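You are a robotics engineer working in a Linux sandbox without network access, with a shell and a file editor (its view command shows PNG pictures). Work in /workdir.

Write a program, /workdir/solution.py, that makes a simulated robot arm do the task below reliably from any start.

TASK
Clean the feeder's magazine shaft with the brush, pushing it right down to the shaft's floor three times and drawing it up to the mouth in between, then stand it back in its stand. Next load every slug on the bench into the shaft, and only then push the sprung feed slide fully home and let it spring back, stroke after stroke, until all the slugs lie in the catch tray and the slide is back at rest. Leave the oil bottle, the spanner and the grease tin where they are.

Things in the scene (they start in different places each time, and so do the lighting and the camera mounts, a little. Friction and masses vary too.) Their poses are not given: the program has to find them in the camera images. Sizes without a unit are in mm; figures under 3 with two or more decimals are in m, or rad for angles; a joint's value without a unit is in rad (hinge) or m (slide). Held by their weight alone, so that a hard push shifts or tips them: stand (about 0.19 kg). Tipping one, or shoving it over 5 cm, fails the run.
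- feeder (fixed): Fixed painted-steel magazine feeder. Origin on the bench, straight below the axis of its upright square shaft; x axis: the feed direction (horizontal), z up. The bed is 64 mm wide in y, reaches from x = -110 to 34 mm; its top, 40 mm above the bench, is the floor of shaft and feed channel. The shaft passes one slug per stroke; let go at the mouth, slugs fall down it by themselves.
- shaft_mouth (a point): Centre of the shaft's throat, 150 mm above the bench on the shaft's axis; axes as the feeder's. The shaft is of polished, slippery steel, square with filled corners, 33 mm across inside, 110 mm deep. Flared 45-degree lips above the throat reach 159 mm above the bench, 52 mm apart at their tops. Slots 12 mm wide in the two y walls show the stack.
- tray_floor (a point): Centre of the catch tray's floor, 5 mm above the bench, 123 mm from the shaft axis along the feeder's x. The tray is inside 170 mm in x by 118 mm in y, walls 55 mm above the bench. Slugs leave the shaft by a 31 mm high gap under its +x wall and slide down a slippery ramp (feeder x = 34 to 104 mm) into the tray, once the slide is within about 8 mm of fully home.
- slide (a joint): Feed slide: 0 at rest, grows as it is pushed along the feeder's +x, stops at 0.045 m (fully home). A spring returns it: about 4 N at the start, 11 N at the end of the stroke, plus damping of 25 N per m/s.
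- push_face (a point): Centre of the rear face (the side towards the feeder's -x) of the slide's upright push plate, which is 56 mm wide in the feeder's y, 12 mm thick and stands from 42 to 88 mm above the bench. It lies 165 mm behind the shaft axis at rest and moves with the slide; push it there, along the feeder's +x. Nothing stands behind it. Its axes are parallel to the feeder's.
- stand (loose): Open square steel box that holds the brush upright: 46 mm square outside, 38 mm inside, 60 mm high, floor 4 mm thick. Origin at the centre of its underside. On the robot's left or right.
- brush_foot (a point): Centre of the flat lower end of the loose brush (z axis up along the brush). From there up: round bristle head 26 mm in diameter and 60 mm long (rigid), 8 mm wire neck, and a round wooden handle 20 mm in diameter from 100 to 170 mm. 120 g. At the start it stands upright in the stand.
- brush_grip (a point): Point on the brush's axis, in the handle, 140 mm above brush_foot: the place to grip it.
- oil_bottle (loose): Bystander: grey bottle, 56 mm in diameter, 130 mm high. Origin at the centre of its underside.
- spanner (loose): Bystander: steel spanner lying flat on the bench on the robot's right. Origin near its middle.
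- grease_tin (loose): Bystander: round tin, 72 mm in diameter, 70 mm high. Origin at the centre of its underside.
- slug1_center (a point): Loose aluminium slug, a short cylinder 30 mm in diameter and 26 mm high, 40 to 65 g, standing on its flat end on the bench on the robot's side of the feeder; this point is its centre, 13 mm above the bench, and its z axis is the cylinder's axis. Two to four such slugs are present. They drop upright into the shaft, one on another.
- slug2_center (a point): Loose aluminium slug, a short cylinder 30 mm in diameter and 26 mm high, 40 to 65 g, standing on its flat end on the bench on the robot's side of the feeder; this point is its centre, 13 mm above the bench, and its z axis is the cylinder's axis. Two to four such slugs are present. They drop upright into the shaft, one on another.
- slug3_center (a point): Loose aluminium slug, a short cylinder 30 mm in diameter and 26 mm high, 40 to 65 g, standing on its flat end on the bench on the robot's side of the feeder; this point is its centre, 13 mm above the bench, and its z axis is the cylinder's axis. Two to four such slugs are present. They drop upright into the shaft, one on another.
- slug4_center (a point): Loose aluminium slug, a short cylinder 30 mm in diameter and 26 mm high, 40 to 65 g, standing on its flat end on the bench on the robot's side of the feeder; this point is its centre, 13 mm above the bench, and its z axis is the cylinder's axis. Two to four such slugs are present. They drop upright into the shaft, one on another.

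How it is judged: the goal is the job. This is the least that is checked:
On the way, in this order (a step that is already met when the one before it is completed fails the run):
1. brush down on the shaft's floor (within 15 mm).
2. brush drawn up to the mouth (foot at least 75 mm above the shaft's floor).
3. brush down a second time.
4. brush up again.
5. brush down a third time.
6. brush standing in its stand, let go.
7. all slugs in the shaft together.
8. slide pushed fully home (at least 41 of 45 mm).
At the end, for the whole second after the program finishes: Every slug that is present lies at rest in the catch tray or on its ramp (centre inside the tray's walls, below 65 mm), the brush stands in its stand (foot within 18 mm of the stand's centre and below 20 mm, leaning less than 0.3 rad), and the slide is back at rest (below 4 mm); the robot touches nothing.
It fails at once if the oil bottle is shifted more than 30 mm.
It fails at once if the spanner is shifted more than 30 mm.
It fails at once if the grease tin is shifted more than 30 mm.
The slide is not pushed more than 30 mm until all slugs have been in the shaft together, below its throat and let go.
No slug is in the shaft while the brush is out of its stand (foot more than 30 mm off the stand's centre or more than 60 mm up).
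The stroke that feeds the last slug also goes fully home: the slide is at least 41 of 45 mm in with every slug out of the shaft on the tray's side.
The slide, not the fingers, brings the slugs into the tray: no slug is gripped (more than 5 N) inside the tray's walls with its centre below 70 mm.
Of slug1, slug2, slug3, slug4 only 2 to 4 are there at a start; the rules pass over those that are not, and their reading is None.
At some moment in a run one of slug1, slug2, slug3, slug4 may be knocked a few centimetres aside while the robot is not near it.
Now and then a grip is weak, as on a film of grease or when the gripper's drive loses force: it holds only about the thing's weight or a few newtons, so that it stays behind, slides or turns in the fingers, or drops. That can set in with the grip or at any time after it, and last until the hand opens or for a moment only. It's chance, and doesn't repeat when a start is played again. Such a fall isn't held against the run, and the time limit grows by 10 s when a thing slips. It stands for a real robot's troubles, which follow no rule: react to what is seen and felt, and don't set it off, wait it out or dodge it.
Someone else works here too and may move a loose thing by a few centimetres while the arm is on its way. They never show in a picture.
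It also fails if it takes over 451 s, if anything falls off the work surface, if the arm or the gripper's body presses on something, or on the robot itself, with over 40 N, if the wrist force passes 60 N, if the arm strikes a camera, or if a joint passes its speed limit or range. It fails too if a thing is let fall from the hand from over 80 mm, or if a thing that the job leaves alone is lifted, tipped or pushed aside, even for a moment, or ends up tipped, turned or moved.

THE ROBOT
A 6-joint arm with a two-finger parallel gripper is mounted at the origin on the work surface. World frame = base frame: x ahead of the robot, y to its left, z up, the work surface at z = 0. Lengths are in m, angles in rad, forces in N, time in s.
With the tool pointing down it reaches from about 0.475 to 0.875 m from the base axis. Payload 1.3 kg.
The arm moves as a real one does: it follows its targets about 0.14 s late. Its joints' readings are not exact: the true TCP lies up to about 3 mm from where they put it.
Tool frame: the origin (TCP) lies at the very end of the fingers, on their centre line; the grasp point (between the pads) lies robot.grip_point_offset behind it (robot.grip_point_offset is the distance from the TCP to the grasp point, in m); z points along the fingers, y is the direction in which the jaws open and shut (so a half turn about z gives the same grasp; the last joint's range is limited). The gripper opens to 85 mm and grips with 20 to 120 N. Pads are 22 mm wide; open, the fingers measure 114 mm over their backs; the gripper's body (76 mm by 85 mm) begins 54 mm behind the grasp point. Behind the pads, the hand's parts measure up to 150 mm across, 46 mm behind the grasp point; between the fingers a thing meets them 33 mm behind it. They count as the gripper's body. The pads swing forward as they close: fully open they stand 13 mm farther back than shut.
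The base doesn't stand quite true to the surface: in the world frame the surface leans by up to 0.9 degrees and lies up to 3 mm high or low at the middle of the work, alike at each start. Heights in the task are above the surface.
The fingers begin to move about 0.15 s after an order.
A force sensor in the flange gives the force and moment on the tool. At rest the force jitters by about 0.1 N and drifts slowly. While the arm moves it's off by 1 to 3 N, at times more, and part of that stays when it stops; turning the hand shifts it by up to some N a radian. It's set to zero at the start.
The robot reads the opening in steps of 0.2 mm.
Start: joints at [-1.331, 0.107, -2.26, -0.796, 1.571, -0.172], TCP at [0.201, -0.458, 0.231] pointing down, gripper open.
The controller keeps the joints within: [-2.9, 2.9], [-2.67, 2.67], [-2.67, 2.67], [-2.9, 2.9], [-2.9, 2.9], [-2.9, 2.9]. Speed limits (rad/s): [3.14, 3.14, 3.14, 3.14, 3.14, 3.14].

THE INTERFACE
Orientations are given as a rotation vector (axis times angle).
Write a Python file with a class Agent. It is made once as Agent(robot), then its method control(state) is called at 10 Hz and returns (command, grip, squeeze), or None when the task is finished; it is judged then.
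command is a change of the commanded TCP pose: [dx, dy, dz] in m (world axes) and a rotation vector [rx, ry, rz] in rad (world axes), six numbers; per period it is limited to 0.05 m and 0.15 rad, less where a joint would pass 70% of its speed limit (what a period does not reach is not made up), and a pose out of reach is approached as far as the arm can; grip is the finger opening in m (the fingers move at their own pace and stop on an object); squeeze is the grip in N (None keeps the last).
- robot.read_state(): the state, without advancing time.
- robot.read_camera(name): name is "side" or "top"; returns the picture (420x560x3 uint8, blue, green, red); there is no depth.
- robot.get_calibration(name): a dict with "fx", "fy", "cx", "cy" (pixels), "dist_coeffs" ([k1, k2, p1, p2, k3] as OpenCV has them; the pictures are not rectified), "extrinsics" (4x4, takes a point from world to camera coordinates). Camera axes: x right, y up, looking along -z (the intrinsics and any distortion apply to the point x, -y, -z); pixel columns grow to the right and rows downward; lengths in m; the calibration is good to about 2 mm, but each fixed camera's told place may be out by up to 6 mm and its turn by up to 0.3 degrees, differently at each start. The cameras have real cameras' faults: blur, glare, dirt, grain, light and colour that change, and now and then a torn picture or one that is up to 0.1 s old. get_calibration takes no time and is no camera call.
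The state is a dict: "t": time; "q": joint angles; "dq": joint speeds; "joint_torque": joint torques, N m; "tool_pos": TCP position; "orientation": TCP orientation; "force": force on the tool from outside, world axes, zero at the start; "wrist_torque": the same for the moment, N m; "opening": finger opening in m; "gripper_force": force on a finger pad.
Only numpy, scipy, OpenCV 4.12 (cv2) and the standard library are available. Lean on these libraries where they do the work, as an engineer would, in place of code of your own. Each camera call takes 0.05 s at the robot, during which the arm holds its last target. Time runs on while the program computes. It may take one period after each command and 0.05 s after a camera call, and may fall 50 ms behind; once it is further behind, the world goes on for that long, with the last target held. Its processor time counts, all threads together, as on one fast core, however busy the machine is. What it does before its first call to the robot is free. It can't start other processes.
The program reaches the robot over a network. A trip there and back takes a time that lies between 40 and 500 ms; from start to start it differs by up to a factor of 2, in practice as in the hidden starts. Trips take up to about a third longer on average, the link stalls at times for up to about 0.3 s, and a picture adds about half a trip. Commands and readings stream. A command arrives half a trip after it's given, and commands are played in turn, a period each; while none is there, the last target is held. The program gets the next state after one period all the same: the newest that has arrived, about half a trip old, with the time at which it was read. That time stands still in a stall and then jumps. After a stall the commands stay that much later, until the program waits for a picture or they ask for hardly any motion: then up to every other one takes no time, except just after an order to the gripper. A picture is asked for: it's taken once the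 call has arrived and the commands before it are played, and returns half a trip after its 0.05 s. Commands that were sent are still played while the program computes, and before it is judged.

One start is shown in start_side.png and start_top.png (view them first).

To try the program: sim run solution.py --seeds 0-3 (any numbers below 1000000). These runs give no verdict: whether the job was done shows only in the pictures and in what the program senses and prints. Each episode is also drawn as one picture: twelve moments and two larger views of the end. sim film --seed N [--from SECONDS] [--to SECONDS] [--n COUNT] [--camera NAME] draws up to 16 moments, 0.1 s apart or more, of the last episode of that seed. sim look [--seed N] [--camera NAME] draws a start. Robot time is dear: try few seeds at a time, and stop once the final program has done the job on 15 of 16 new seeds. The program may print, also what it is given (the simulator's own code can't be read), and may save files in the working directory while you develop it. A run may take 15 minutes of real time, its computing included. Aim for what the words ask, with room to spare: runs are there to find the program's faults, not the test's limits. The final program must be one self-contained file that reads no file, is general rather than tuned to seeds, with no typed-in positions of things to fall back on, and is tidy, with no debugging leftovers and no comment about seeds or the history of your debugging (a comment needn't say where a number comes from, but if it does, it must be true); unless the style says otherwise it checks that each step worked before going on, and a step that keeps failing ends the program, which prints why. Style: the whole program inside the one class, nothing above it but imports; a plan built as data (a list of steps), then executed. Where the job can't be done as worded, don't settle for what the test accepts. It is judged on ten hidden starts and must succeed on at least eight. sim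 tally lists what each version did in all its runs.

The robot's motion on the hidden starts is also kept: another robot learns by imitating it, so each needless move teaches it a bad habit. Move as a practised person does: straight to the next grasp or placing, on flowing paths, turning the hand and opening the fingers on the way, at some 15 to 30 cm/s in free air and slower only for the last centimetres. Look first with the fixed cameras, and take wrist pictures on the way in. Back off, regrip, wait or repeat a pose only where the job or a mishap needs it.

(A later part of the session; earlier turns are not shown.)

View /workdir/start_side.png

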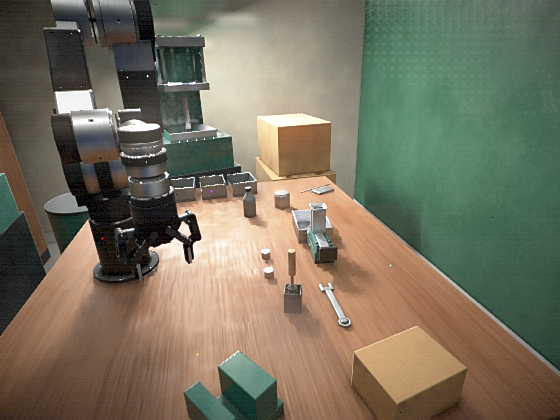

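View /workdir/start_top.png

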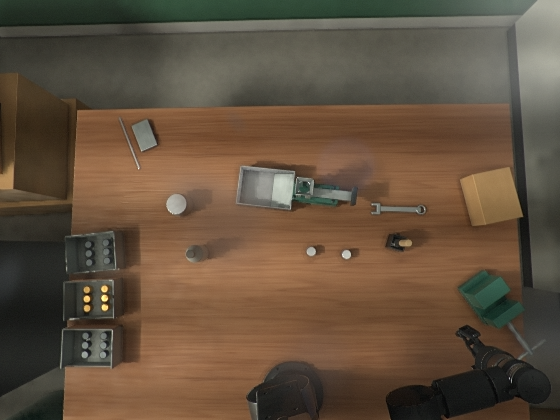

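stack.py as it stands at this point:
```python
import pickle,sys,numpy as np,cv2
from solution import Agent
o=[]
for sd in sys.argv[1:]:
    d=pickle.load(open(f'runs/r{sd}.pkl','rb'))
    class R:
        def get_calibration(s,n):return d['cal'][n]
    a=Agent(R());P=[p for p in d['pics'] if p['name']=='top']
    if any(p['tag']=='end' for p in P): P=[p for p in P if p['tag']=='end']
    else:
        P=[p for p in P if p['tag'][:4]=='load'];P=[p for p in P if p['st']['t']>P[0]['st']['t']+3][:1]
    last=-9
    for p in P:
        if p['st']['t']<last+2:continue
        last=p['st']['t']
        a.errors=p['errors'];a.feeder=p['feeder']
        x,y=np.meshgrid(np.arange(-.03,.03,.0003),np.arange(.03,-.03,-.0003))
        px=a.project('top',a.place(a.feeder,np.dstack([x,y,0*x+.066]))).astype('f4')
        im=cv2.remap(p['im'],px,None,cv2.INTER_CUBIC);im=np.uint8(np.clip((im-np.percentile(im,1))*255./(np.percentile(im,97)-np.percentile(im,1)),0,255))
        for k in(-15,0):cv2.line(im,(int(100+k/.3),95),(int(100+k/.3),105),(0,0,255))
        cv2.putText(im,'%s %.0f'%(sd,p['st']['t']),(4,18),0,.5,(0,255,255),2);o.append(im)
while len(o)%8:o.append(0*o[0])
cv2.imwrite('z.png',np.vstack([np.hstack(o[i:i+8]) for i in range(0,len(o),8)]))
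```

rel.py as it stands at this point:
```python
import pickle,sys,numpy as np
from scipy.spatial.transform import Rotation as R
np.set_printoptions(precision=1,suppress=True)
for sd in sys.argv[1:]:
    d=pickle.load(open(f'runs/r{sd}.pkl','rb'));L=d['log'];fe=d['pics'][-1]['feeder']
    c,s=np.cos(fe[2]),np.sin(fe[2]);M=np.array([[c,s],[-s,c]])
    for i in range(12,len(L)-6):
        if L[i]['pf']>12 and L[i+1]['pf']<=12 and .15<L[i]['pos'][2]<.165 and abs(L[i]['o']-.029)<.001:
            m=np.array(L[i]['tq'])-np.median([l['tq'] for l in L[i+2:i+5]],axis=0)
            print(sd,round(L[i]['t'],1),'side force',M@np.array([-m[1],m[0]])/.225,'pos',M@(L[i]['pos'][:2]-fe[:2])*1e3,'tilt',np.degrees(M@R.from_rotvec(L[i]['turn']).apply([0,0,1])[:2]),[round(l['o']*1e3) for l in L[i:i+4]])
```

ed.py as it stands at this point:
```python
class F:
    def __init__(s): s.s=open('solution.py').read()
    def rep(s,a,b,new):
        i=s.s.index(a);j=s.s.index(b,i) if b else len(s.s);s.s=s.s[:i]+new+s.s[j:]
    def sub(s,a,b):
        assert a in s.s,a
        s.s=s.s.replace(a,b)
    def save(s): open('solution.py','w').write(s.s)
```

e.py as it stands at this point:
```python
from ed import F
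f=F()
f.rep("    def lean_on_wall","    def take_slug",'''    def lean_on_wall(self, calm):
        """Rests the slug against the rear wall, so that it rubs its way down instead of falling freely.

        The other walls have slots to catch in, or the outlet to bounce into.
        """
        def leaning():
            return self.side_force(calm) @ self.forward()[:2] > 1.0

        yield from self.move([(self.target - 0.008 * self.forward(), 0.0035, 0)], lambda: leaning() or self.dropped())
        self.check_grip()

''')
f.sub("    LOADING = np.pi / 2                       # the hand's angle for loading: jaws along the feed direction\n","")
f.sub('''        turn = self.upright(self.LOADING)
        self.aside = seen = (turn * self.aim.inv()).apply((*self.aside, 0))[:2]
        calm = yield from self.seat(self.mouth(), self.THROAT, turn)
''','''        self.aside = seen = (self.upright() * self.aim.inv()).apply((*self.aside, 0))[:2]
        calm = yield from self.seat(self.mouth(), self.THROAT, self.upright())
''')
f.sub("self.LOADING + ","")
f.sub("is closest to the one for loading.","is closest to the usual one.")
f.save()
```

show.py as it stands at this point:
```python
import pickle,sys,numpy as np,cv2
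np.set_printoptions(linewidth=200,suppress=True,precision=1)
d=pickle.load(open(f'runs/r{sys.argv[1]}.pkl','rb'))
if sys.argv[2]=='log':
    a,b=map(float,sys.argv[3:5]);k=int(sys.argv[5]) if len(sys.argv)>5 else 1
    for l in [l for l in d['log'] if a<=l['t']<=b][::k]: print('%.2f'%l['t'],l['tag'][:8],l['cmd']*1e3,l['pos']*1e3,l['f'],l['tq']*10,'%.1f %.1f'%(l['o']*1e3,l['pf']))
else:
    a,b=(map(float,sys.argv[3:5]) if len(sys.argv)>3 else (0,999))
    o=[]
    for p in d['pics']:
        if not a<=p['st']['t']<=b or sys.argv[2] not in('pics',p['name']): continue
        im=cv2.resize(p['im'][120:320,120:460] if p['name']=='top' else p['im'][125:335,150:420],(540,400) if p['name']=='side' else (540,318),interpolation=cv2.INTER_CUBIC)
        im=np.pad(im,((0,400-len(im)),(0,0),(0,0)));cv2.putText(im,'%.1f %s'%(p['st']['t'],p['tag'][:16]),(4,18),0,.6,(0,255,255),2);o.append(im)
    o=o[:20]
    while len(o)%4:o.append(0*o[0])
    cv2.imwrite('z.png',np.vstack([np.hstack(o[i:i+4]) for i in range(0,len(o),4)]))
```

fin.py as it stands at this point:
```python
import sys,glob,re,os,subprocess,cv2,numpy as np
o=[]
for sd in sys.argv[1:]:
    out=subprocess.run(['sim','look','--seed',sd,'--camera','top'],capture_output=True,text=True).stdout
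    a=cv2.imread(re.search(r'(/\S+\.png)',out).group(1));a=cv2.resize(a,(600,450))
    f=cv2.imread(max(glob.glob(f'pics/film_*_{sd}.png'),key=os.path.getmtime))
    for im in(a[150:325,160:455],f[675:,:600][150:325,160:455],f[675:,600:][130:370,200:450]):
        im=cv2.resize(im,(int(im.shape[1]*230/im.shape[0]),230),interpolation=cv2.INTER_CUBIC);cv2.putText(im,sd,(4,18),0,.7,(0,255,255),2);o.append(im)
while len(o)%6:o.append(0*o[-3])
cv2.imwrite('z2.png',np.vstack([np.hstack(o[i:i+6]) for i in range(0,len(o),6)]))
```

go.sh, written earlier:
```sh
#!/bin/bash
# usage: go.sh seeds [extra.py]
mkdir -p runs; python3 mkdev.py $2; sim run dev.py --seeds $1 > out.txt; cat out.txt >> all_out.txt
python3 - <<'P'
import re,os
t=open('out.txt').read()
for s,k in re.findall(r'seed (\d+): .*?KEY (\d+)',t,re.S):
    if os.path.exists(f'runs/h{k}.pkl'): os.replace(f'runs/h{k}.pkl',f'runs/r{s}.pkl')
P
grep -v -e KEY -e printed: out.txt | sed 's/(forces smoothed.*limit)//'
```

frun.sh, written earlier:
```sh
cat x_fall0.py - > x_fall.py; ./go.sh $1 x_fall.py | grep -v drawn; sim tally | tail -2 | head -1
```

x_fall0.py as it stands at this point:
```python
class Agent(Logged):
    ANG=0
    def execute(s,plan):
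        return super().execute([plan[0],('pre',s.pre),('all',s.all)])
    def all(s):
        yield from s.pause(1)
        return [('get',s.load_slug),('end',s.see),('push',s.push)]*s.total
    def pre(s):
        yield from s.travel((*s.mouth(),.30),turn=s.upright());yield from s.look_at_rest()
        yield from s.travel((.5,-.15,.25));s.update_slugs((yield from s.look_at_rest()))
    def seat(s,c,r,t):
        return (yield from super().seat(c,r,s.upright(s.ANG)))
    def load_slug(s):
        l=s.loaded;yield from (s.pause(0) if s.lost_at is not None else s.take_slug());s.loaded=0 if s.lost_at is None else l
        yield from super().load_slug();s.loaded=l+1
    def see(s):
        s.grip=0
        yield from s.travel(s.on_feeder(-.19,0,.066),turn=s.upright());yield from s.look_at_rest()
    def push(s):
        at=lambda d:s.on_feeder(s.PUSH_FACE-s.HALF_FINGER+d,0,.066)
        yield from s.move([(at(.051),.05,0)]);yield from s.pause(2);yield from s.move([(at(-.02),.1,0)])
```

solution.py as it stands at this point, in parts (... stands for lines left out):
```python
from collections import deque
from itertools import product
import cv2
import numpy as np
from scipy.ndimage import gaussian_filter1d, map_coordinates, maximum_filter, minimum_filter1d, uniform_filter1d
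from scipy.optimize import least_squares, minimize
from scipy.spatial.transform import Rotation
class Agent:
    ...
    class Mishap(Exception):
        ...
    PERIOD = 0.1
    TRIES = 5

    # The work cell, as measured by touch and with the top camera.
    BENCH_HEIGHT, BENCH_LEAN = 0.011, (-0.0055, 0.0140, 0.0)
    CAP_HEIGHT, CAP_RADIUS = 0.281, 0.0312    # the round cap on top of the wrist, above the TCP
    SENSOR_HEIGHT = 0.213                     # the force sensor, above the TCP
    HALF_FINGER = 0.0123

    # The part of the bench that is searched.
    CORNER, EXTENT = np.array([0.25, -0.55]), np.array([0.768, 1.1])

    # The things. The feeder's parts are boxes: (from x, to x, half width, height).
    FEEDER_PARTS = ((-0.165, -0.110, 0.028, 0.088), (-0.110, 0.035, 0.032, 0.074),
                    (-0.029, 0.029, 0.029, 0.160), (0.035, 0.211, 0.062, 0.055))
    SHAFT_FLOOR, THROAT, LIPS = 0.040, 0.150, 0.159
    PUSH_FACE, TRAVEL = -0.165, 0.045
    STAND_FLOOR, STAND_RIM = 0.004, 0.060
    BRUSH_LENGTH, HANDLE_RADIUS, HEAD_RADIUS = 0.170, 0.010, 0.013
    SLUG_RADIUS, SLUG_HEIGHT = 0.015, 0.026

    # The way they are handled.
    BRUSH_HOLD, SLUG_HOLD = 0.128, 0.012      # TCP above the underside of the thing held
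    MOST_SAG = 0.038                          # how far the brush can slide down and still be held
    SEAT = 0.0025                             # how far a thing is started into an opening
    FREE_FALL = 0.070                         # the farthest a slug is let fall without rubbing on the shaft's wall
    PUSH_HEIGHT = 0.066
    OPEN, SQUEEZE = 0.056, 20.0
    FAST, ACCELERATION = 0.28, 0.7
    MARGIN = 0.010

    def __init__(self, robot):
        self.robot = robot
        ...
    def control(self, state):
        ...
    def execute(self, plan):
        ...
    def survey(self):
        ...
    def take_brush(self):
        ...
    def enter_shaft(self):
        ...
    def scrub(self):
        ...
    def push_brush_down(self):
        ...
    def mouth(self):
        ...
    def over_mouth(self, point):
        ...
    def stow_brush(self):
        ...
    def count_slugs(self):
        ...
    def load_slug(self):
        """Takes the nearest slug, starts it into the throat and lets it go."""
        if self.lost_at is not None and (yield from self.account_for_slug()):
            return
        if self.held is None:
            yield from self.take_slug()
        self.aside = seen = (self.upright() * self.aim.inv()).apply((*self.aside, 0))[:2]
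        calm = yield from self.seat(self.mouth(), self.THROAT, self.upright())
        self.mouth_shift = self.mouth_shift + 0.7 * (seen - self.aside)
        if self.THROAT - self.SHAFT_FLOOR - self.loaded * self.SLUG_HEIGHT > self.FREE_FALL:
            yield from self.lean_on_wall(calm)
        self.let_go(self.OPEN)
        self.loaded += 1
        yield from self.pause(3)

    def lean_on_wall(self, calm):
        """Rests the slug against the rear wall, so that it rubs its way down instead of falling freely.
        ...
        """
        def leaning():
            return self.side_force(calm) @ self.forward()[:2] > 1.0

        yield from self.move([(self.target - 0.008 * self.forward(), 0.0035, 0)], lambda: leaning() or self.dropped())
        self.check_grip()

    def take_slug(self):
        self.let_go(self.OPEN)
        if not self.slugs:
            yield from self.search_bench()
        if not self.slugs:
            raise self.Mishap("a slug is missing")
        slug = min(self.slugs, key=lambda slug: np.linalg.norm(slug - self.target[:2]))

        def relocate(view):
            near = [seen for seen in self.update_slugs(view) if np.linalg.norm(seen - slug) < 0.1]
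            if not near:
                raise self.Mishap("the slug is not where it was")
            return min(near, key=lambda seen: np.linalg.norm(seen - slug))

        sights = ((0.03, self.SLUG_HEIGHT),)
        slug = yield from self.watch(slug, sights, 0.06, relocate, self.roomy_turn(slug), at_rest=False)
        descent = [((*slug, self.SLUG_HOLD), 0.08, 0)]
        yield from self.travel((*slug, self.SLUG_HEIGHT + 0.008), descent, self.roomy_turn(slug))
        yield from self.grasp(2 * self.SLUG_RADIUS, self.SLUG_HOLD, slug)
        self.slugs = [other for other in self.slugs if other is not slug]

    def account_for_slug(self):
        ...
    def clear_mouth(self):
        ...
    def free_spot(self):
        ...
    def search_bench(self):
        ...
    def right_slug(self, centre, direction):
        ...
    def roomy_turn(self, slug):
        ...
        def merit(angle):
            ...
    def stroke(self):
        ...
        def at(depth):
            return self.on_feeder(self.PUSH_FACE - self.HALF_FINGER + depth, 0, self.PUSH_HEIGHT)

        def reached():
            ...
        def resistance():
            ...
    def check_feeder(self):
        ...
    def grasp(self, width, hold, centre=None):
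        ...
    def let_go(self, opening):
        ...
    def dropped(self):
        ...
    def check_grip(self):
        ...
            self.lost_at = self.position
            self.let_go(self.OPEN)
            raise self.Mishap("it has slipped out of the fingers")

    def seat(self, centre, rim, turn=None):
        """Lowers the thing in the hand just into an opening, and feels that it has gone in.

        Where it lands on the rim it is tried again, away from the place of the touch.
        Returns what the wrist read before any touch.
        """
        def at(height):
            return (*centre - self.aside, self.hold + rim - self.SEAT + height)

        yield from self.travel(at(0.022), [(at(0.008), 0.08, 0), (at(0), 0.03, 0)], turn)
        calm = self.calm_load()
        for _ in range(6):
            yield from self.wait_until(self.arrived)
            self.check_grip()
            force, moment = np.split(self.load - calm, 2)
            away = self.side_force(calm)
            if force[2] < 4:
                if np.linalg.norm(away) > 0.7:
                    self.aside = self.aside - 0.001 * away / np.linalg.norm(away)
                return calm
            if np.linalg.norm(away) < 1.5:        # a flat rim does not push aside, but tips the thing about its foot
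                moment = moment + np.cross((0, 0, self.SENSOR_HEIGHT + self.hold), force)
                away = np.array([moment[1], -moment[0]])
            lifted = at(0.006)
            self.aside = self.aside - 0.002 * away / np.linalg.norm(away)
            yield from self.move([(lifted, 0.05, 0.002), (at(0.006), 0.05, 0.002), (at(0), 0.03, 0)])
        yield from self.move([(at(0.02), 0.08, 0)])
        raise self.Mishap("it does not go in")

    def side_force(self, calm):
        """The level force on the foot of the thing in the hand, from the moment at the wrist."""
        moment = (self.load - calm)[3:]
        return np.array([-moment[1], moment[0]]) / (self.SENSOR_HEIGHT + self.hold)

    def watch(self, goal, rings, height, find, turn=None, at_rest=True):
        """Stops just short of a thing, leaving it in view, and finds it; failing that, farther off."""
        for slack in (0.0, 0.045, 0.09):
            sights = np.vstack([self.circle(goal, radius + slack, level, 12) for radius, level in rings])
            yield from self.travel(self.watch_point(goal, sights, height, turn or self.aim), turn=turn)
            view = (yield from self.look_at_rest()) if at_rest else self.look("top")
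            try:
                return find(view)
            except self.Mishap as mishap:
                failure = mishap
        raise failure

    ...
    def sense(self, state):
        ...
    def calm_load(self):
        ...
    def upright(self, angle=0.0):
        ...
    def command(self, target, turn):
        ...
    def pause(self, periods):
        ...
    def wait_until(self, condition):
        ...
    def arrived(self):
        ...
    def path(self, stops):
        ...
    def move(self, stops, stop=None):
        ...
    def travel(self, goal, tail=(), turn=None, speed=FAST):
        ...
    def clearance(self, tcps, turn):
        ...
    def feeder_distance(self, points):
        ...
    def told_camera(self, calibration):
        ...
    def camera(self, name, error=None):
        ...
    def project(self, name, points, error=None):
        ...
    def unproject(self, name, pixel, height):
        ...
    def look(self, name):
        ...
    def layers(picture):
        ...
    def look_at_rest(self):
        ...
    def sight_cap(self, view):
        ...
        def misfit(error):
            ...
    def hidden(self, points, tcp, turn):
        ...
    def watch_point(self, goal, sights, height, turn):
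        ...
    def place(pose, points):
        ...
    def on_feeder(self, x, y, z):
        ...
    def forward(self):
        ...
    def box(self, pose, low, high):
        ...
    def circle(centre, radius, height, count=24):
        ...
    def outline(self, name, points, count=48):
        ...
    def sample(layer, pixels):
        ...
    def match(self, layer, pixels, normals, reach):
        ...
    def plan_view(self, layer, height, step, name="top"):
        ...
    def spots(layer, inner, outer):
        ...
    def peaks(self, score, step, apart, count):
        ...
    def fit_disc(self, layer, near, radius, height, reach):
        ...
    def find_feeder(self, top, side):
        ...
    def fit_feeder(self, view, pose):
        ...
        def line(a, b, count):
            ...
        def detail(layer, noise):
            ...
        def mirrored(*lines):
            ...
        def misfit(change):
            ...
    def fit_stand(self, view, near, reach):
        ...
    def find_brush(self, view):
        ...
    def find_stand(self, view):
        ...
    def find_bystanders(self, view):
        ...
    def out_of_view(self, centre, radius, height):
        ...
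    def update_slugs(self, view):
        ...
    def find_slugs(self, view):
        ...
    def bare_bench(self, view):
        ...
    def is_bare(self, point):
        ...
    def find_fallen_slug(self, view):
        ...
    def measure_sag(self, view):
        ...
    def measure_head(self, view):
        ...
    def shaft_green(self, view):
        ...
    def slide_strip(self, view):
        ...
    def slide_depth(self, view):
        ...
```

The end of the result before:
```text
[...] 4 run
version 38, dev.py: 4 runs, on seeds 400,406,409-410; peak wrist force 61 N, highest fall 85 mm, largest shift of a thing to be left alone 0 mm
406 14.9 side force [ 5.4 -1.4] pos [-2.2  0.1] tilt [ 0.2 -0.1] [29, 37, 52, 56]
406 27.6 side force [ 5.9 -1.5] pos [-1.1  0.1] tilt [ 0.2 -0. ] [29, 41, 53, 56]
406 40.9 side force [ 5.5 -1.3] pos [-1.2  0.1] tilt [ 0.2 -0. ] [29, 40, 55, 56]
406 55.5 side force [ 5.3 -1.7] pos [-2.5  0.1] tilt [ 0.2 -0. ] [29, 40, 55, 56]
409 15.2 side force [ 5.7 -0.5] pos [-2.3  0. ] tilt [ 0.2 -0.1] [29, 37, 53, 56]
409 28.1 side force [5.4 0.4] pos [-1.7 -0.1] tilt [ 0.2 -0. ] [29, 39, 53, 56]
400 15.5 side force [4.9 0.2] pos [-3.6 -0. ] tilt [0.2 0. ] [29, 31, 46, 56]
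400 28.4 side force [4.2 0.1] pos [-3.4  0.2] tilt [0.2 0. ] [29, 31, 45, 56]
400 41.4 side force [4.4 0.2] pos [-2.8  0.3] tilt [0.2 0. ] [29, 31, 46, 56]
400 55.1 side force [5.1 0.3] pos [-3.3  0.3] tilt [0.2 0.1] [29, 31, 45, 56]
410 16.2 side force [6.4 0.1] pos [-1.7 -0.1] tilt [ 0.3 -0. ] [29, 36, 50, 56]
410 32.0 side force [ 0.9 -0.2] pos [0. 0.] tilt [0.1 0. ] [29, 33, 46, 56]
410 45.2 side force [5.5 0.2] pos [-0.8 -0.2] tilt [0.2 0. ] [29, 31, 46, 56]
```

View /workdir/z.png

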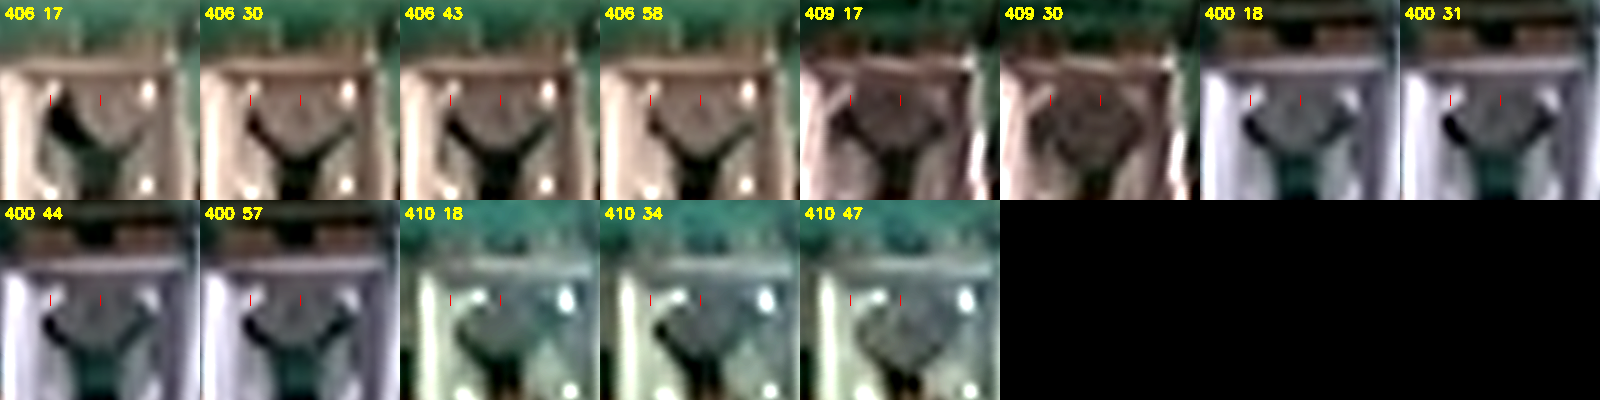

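```bash
cd /workdir && bash frun.sh 406,409,410 <<'E'
    SLUG_HOLD=.020
    def lean_on_wall(s,calm):
        yield from s.move([((*s.mouth()-s.aside,.159),.03,0)])
E
python3 stack.py 406 409 410; python3 rel.py 406 409 410; python3 - <<'E'
import pickle
for sd in (406,409,410):
    L=pickle.load(open(f'/workdir/runs/r{sd}.pkl','rb'))['log']
    print([(round(L[i+3]['o']*1e3,1),round(L[i+3]['pf']),round(L[i+3]['pos'][2]*1e3,1)) for i in range(len(L)-4) if L[i]['pf']<5<=L[i+1]['pf']])
E
```

View /workdir/z.png

```text
seed 406: ran (58.48 s, 0.79 s of it while the program computed)
  peaks : {'wrist_N': 15.13, 'joint_speed': 0.42}; upsets: ['slug4 knocked at 22.4 s']
    Done after 56.8 s: shaft brushed, 4 slugs fed into the tray.
seed 409: ran (32.92 s, 0.7 s of it while the program computed)
  peaks : {'wrist_N': 20.45, 'joint_speed': 0.37}
    Done after 31.3 s: shaft brushed, 2 slugs fed into the tray.
seed 410: ran (58.65 s, 0.77 s of it while the program computed)
  peaks : {'wrist_N': 16.25, 'joint_speed': 0.35}; upsets: ['slug1 knocked at 55.1 s']
    Done after 56.9 s: shaft brushed, 4 slugs fed into the tray.
3 run
version 39, dev.py: 3 runs, on seeds 406,409-410; peak wrist force 20 N, highest fall 79 mm, largest shift of a thing to be left alone 0 mm
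406 14.4 side force [ 0.  -0.1] pos [-0.7  0.5] tilt [0.  0.1] [28, 39, 53, 56]
406 26.3 side force [ 0.2 -0.3] pos [0.2 0.5] tilt [0.  0.1] [28, 40, 54, 56]
406 38.7 side force [-0.  -0.1] pos [-0.2  0.5] tilt [0.  0.1] [28, 38, 55, 56]
406 52.1 side force [ 0.  -0.1] pos [-0.   0.5] tilt [0.  0.1] [28, 40, 54, 56]
409 26.6 side force [-0.  0.] pos [0.  0.3] tilt [0.  0.1] [28, 38, 50, 56]
410 15.2 side force [0. 0.] pos [-0.4  0.3] tilt [0.  0.1] [28, 33, 45, 56]
410 26.9 side force [ 0.2 -0.1] pos [0.1 0.4] tilt [0.  0.1] [28, 30, 47, 56]
410 39.2 side force [ 0.4 -0.3] pos [-0.1  0.4] tilt [0.  0.1] [28, 30, 45, 56]
410 52.1 side force [ 0.4 -0.4] pos [0.  0.4] tilt [0.  0.1] [28, 29, 43, 56]
[(28.2, 21, np.float64(20.4)), (0.0, 6, np.float64(65.9)), (28.4, 21, np.float64(20.2)), (0.0, 6, np.float64(65.8)), (28.4, 21, np.float64(19.9)), (0.0, 6, np.float64(65.6)), (28.4, 21, np.float64(19.7)), (0.0, 6, np.float64(65.6))]
[(29.2, 7, np.float64(20.3)), (-0.0, 6, np.float64(66.3)), (28.4, 21, np.float64(20.2)), (-0.0, 6, np.float64(66.1))]
[(28.2, 21, np.float64(20.6)), (0.0, 6, np.float64(65.2)), (28.4, 21, np.float64(20.0)), (0.0, 6, np.float64(65.0)), (28.4, 21, np.float64(19.7)), (0.0, 6, np.float64(64.8)), (28.4, 21, np.float64(19.5)), (0.0, 6, np.float64(64.7))]
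```

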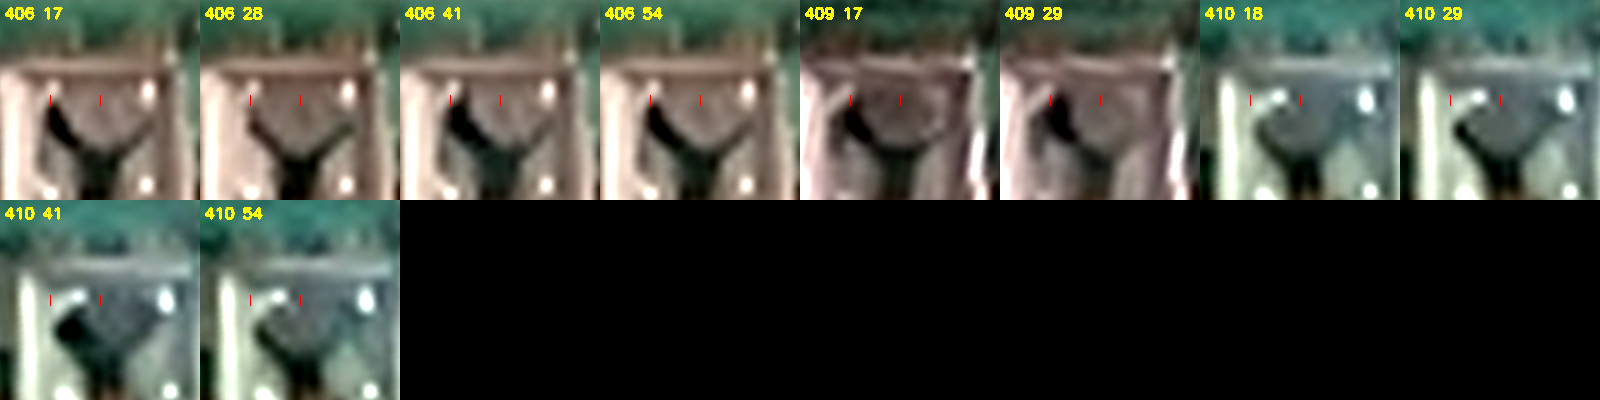

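```bash
cd /workdir && cat > x_t.py <<'E'
class Agent(Logged):
    SLUG_HOLD=.020
    def execute(s,plan):
        return super().execute([plan[0],('pre',s.pre),('t',s.t)])
    def pre(s):
        yield from s.travel((*s.mouth(),.30),turn=s.upright());yield from s.look_at_rest()
    def touch(s,xy,z0,z1,name):
        yield from s.move([((*xy,z0),.03,0)]);yield from s.pause(7);c=s.calm_load();P=[]
        def st():P.append((s.position[2]*1e3,s.load[2]-c[2]));return P[-1][1]>3
        yield from s.move([((*xy,z1),.003,0)],st)
        for i in range(6):st();yield from s.pause(1)
        print(name,'first>2N at %.1f'%next((z for z,f in P if f>2),0),'end %.1f %.1fN cmd %.1f'%(*P[-1],s.target[2]*1e3),(s.load-c).round(1))
    def t(s):
        s.grip=0;p=s.free_spot();yield from s.travel((*p,.015));yield from s.touch(p,.005,-.006,'bench')
        yield from s.move([((*p,.05),.1,0)])
        yield from s.take_slug();yield from s.seat(s.mouth(),s.THROAT,s.upright())
        yield from s.touch(s.mouth()-s.aside,.159,.150,'flare')
        s.let_go(.032);yield from s.pause(10);print(s.opening,s.load.round(1))
E
./go.sh 406,409,410,301,7 x_t.py | grep -v -e drawn -e Done; sim tally | tail -2
```

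```text
seed 406: ran (24.57 s, 0.58 s of it while the program computed)
  peaks : {'wrist_N': 33.24, 'joint_speed': 0.39}; upsets: ['slug4 knocked at 22.4 s']
    bench first>2N at -0.2 end -0.3 26.0N cmd -2.1 [-14.3   1.2  26.3   0.2   2.9  -0. ]
    flare first>2N at 154.4 end 154.1 13.6N cmd 152.4 [-12.1   1.8  13.7   0.3   2.2   0. ]
    0.03182 [-22.    1.6  23.7   0.5   4.3  -0. ]
seed 409: ran (24.97 s, 0.6 s of it while the program computed)
  peaks : {'wrist_N': 30.62, 'joint_speed': 0.37}
    bench first>2N at -0.2 end -0.3 26.1N cmd -2.1 [-14.5  -1.5  26.9  -0.3   3.1  -0. ]
    flare first>2N at 154.4 end 154.1 13.1N cmd 152.1 [-9.4  1.  13.3  0.3  1.7  0. ]
    0.03182 [-18.9   0.7  23.2   0.1   3.4   0. ]
seed 410: ran (26.77 s, 0.72 s of it while the program computed)
  peaks : {'wrist_N': 30.82, 'joint_speed': 0.35}
    bench first>2N at -0.2 end -0.3 25.8N cmd -2.1 [-15.5  -2.7  26.8  -0.6   3.2  -0. ]
    flare first>2N at 155.3 end 154.4 6.7N cmd 152.7 [ 2.7 -0.2  7.2  0.  -0.4  0. ]
    0.03182 [-6.5 -0.4 15.9 -0.   1.1 -0. ]
seed 301: ran (27.16 s, 0.75 s of it while the program computed)
  peaks : {'wrist_N': 34.02, 'joint_speed': 0.37}; upsets: ['slug1 was moved 23 mm at 6.9 s']
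    bench first>2N at -0.2 end -0.4 27.7N cmd -2.4 [-15.8   5.6  29.8   1.1   3.2  -0. ]
    flare first>2N at 154.4 end 154.1 14.1N cmd 152.1 [-12.4   1.9  14.6   0.4   2.4   0.1]
    0.03182 [-22.2   1.3  24.2   0.2   4.1   0. ]
seed 7: ran (24.96 s, 0.56 s of it while the program computed)
  peaks : {'wrist_N': 35.23, 'joint_speed': 0.36}
    bench first>2N at -0.2 end -0.3 23.5N cmd -1.8 [-14.7  -0.6  23.7  -0.2   3.1  -0. ]
    flare first>2N at 154.7 end 154.4 13.9N cmd 152.7 [-13.5   0.5  14.2  -0.    2.5  -0. ]
    0.03182 [-24.5  -0.9  24.3   0.1   4.6  -0. ]
5 run
version 40, dev.py: 5 runs, on seeds 7,301,406,409-410; peak wrist force 35 N, highest fall 73 mm, largest shift of a thing to be left alone 0 mm
The program as it stands hasn't run.
```

```bash
cd /workdir && cat > e.py <<'E'
from ed import F
f=F()
f.rep("        calm = yield from self.seat(self.mouth(), self.THROAT, self.upright())","    def take_slug",'''        yield from self.seat(self.mouth(), self.THROAT, self.upright())
        yield from self.move([((*self.mouth() - self.aside, self.RELEASE_HEIGHT), 0.04, 0)])
        self.mouth_shift = self.mouth_shift + 0.7 * (seen - self.aside)
        yield from self.pause(1)
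        self.let_go(2 * self.SLUG_RADIUS + 0.001)
        self.loaded += 1
        yield from self.pause(3)
        yield from self.move([((*self.target[:2], self.LIPS + 0.002), 0.06, 0)])

''')
f.sub('''        """Takes the nearest slug, starts it into the throat and lets it go."""
''','''        """Takes the nearest slug and lets it go as deep in the throat as the fingers can reach.

        It must be clear of the walls by then: a slug that rattles down the shaft can wedge in it.
        """
''')
f.sub('''    def take_slug(self):
''','''    def take_slug(self):
        """Grips the nearest slug. The first has the farthest to fall, so it is taken by its very top."""
        hold = self.SLUG_HOLD if self.loaded else self.FIRST_SLUG_HOLD
''')
f.sub("descent = [((*slug, self.SLUG_HOLD), 0.08, 0)]","descent = [((*slug, hold), 0.08, 0)]")
f.sub("self.grasp(2 * self.SLUG_RADIUS, self.SLUG_HOLD, slug)","self.grasp(2 * self.SLUG_RADIUS, hold, slug)")
f.rep("    BRUSH_HOLD, SLUG_HOLD =","    MOST_SAG","    BRUSH_HOLD = 0.128                        # TCP above the underside of the thing held\n    SLUG_HOLD, FIRST_SLUG_HOLD = 0.012, 0.0205\n")
f.rep("    FREE_FALL =","    PUSH_HEIGHT","    RELEASE_HEIGHT = 0.1555                   # TCP height at which the fingers, on a slug, just clear the lips\n")
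f.sub('''        Where it lands on the rim it is tried again, away from the place of the touch.
        Returns what the wrist read before any touch.
''','''        Where it lands on the rim it is tried again, away from the place of the touch.
        Where it only presses on a wall, the next move takes it off that wall.
''')
f.sub('''                    self.aside = self.aside - 0.001 * away / np.linalg.norm(away)
                return calm
''','''                    self.aside = self.aside - away * (self.GIVE + 0.0008 / np.linalg.norm(away))
                return
''')
f.sub("    HALF_FINGER = 0.0123\n","    HALF_FINGER = 0.0123                      # half a finger's width\n    GIVE = 0.0003                             # how far the arm gives sideways, per newton\n")
f.sub('''            force, moment = np.split(self.load - calm, 2)
            away = self.side_force(calm)
''','''            force, moment = np.split(self.load - calm, 2)
            lever = self.SENSOR_HEIGHT + self.hold
            away = np.array([-moment[1], moment[0]]) / lever
''')
f.sub("np.cross((0, 0, self.SENSOR_HEIGHT + self.hold), force)","np.cross((0, 0, lever), force)")
f.rep("    def side_force","    def watch(","")
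f.save()
E
python3 e.py; grep -n "side_force\|FREE_FALL\|LOADING" solution.py
python3 - <<'E'
s=open('/workdir/x_fall0.py').read()
i=s.index("        l=s.loaded;");j=s.index("    def see")
s=s[:i]+"        s.loaded=0\n        yield from super().load_slug()\n"+s[j:]
open('/workdir/x_fall0.py','w').write(s)
E
bash frun.sh 406,410,400,405 </dev/null; python3 stack.py 406 410 400 405; sed -i 's/abs(L\[i\]\[.o.\]-.029)<.001/abs(L[i]["o"]-.029)<.0015/' rel.py; python3 rel.py 406 410 400 405
```

View /workdir/z.png

```text
seed 406: ran (59.73 s, 0.82 s of it while the program computed)
  peaks : {'wrist_N': 15.11, 'joint_speed': 0.42}; upsets: ['slug4 knocked at 22.4 s']
    Done after 58.1 s: shaft brushed, 1 slugs fed into the tray.
seed 410: ran (60.28 s, 0.81 s of it while the program computed)
  peaks : {'wrist_N': 15.92, 'joint_speed': 0.35}; upsets: ['slug1 knocked at 55.1 s']
    Done after 58.5 s: shaft brushed, 1 slugs fed into the tray.
seed 400: ran (61.11 s, 0.85 s of it while the program computed)
  peaks : {'wrist_N': 18.79, 'joint_speed': 0.35}; upsets: ['slug2 knocked at 54.2 s']
    11.1 s, get: it has slipped out of the fingers.
    Done after 59.5 s: shaft brushed, 1 slugs fed into the tray.
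seed 405: ran (59.33 s, 0.79 s of it while the program computed)
  peaks : {'wrist_N': 18.32, 'joint_speed': 0.39}; upsets: ['slug3 knocked at 55.4 s']
    Done after 57.8 s: shaft brushed, 1 slugs fed into the tray.
4 run
version 41, dev.py: 4 runs, on seeds 400,405-406,410; peak wrist force 19 N, highest fall 77 mm, largest shift of a thing to be left alone 0 mm
406 14.4 side force [0.  0.4] pos [-0.8  0.1] tilt [ 0. -0.] [28, 31, 31, 31]
406 26.6 side force [0.  0.5] pos [0.2 0. ] tilt [ 0. -0.] [28, 31, 31, 31]
406 39.4 side force [0.1 0.4] pos [-0.3 -0. ] tilt [ 0. -0.] [28, 31, 31, 31]
406 53.1 side force [0.1 0.4] pos [-0.2 -0.1] tilt [ 0. -0.] [28, 31, 31, 31]
410 15.4 side force [-0.1  0.5] pos [-0.4 -0. ] tilt [0. 0.] [28, 31, 31, 31]
410 27.7 side force [0.1 0.6] pos [ 0.1 -0. ] tilt [0. 0.] [28, 30, 31, 31]
410 40.4 side force [0.3 0.7] pos [-0.3 -0.1] tilt [0. 0.] [28, 30, 31, 31]
410 53.7 side force [0.3 0.6] pos [-0.3 -0.1] tilt [ 0. -0.] [28, 31, 31, 31]
400 17.6 side force [ 0.2 -4.3] pos [-0.   0.4] tilt [0.  0.1] [28, 30, 31, 31]
400 41.8 side force [-0.  -5.5] pos [-0.4  0.6] tilt [0.  0.1] [28, 30, 31, 31]
400 54.5 side force [ 0.  -5.5] pos [-0.3  0.6] tilt [0.  0.1] [28, 29, 31, 31]
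405 14.8 side force [-0.   0.2] pos [-0.5  1.1] tilt [0. 0.] [28, 31, 31, 31]
405 27.0 side force [0.  0.2] pos [0.4 1.1] tilt [0. 0.] [28, 31, 31, 31]
405 39.5 side force [0.1 0.2] pos [0.3 1.2] tilt [0. 0.] [28, 31, 31, 31]
405 52.8 side force [0.1 0.5] pos [0.5 1.2] tilt [0. 0.] [28, 31, 31, 31]
```

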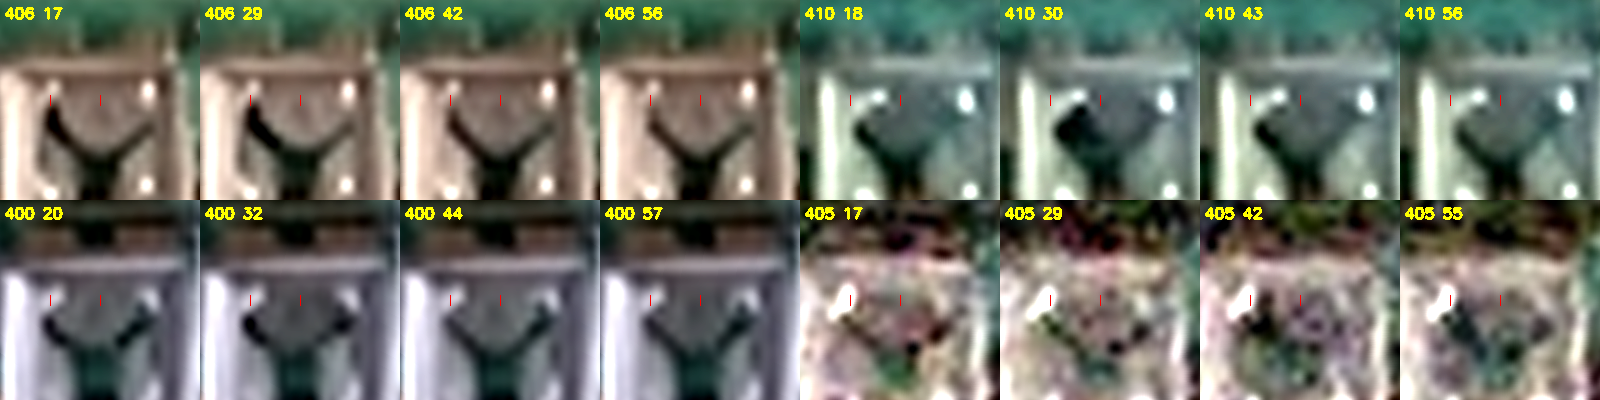

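```bash
cd /workdir && python3 show.py 400 log 10 11.3 1; cat > x_t.py <<'E'
class Agent(Logged):
    def execute(s,plan):
        return super().execute([plan[0],('pre',s.pre),('t',s.t)])
    def pre(s):
        yield from s.travel((*s.mouth(),.30),turn=s.upright());yield from s.look_at_rest()
        yield from s.travel((.5,-.35,.25));s.update_slugs((yield from s.look_at_rest()))
    def t(s):
        S=sorted(s.slugs,key=lambda p:p[1])
        for p in (S[0],S[-1]):
            s.grip=.056;yield from s.travel((*p,.04));R=[]
            for h in (.0205,.022,.023,.024,.025):
                s.grip=.04;yield from s.pause(3);yield from s.move([((*p,h),.05,0)]);s.grip=0;yield from s.pause(11);R.append((h*1e3,round(s.opening*1e3,1),round(s.pad_force)))
                if s.opening<.025:break
            print(p.round(2),R);s.grip=.056;yield from s.pause(4)
E
./go.sh 405,410 x_t.py | grep -v -e drawn -e Done
```

```text
10.07 get [ 437.3 -181.1   20.5] [ 438.3 -182.6   27.9] [-1.  -2.5 -0.7] [0.3 0.2 0.5] 56.1 0.0
10.18 get [ 437.3 -181.1   20.5] [ 436.6 -181.    21.6] [-0.8 -1.3  1.1] [0.3 0.1 0.5] 56.1 0.0
10.27 get [ 437.3 -181.1   20.5] [ 436.6 -180.9   20.2] [-1.6 -1.6  0.2] [0.2 0.1 0.4] 53.7 0.0
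10.38 get [ 437.3 -181.1   20.5] [ 437.4 -181.5   20.8] [-1.3 -1.9  0.6] [ 0.  -0.   0.5] 37.8 0.0
10.47 get [ 437.3 -181.1   24. ] [ 437.6 -181.6   21.1] [-1.7 -1.8  0.1] [0.  0.1 0.5] 28.2 20.2
10.57 get [ 437.8 -180.6   34.3] [ 437.6 -181.6   21. ] [-1.5 -1.7  1.2] [-0.3 -0.3  0.5] 28.2 20.3
10.68 get [ 441.  -177.5   51. ] [ 437.6 -181.6   21. ] [-2.  -1.8  1.5] [-0.5  0.3  0.4] 28.2 20.3
10.78 get [ 450.8 -167.9   70.1] [ 437.4 -181.3   20.7] [-1.5 -1.9  0.2] [ 0.1 -0.1  0.5] 29.8 0.9
10.88 get [ 466.9 -152.    85.5] [ 437.4 -181.2   20.6] [-1.7 -1.6  0.2] [0.  0.  0.5] 29.9 0.6
10.97 get [ 484.  -135.3   99.9] [ 437.4 -181.2   22. ] [-1.  -2.2 -0.1] [-0.1 -0.4  0.6] 29.8 1.0
11.07 get [ 482.3 -137.6   99. ] [ 437.1 -180.6   29.1] [-1.4 -1.9 -1.4] [-0.1  0.1  0.5] 23.6 0.0
11.17 get [ 477.4 -144.3   96. ] [ 439.1 -178.8   41.6] [-2.9 -2.8 -1. ] [-0.3  0.4  0.5] 8.9 0.0
11.28 get [ 469.3 -155.6   91.1] [ 446.1 -171.6   60.5] [-3.  -2.8 -1. ] [-0.5  1.   0.5] 0.0 0.0
seed 405: ran (28.72 s, 0.65 s of it while the program computed)
  peaks : {'wrist_N': 10.54, 'joint_speed': 0.32}
    [ 0.44 -0.18] [(20.5, 28.2, 21), (22.0, 28.0, 20), (23.0, 27.9, 20), (24.0, 27.2, 20), (25.0, 0.0, 3)]
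    [0.46 0.18] [(20.5, 28.2, 21), (22.0, 28.0, 20), (23.0, 27.9, 20), (24.0, 27.2, 20), (25.0, 0.0, 3)]
seed 410: ran (30.23 s, 0.59 s of it while the program computed)
  peaks : {'wrist_N': 9.19, 'joint_speed': 0.3}
    [ 0.44 -0.15] [(20.5, 28.2, 21), (22.0, 28.0, 20), (23.0, 27.7, 20), (24.0, 27.2, 20), (25.0, 0.0, 3)]
    [0.47 0.19] [(20.5, 28.2, 21), (22.0, 28.0, 20), (23.0, 27.7, 20), (24.0, 27.2, 20), (25.0, 0.0, 2)]
2 run
```

```bash
cd /workdir && sed -i 's/SLUG_HOLD, FIRST_SLUG_HOLD = 0.012, 0.0205/SLUG_HOLD, FIRST_SLUG_HOLD = 0.012, 0.022/' solution.py && awk 'length>120' solution.py; sim run solution.py --seeds 500-505 | tee fin4.txt | sed 's/(forces smoothed.*limit)//' | grep -v -e printed: -e drawn; sim tally | tail -1; python3 fin.py 500 501 502 503 504 505
```

View /workdir/z2.png

```text
seed 500: ran (74.06 s, 1.02 s of it while the program computed)
  peaks : {'wrist_N': 18.4, 'joint_speed': 0.38}; upsets: ['slug1 was moved 22 mm at 5.2 s']
    Done after 72.6 s: shaft brushed, 4 slugs fed into the tray.
seed 501: stopped at 59.16 s: the force at the wrist passed 60 N (59.16 s, 0.8 s of it while the program computed)
  peaks : {'wrist_N': 60.73, 'joint_speed': 0.36}; upsets: ['slug3 knocked at 11.9 s']
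seed 502: ran (81.57 s, 1.02 s of it while the program computed)
  peaks : {'wrist_N': 34.39, 'joint_speed': 0.41}; upsets: ['slug1 was moved 20 mm at 3.2 s', 'slug1 knocked at 50.7 s']
    30.4 s, stand the brush in its stand: the stand has shifted.
    Done after 80.1 s: shaft brushed, 4 slugs fed into the tray.
seed 503: ran (75.58 s, 1.05 s of it while the program computed)
  peaks : {'wrist_N': 28.05, 'joint_speed': 0.4}; upsets: ['slug4 knocked at 48.8 s']
    Done after 74.1 s: shaft brushed, 4 slugs fed into the tray.
seed 504: ran (53.29 s, 0.81 s of it while the program computed)
  peaks : {'wrist_N': 38.09, 'joint_speed': 0.38}; upsets: ['slug1 knocked at 47.3 s']
    Done after 51.8 s: shaft brushed, 2 slugs fed into the tray.
seed 505: ran (78.55 s, 0.88 s of it while the program computed)
  peaks : {'wrist_N': 37.55, 'joint_speed': 0.36}; upsets: ['slug4 knocked at 23.6 s']
    Done after 77.0 s: shaft brushed, 4 slugs fed into the tray.
6 run
version 43, solution.py as it stands: 6 runs, on seeds 500-505; peak wrist force 61 N, highest fall 68 mm, largest shift of a thing to be left alone 0 mm
```

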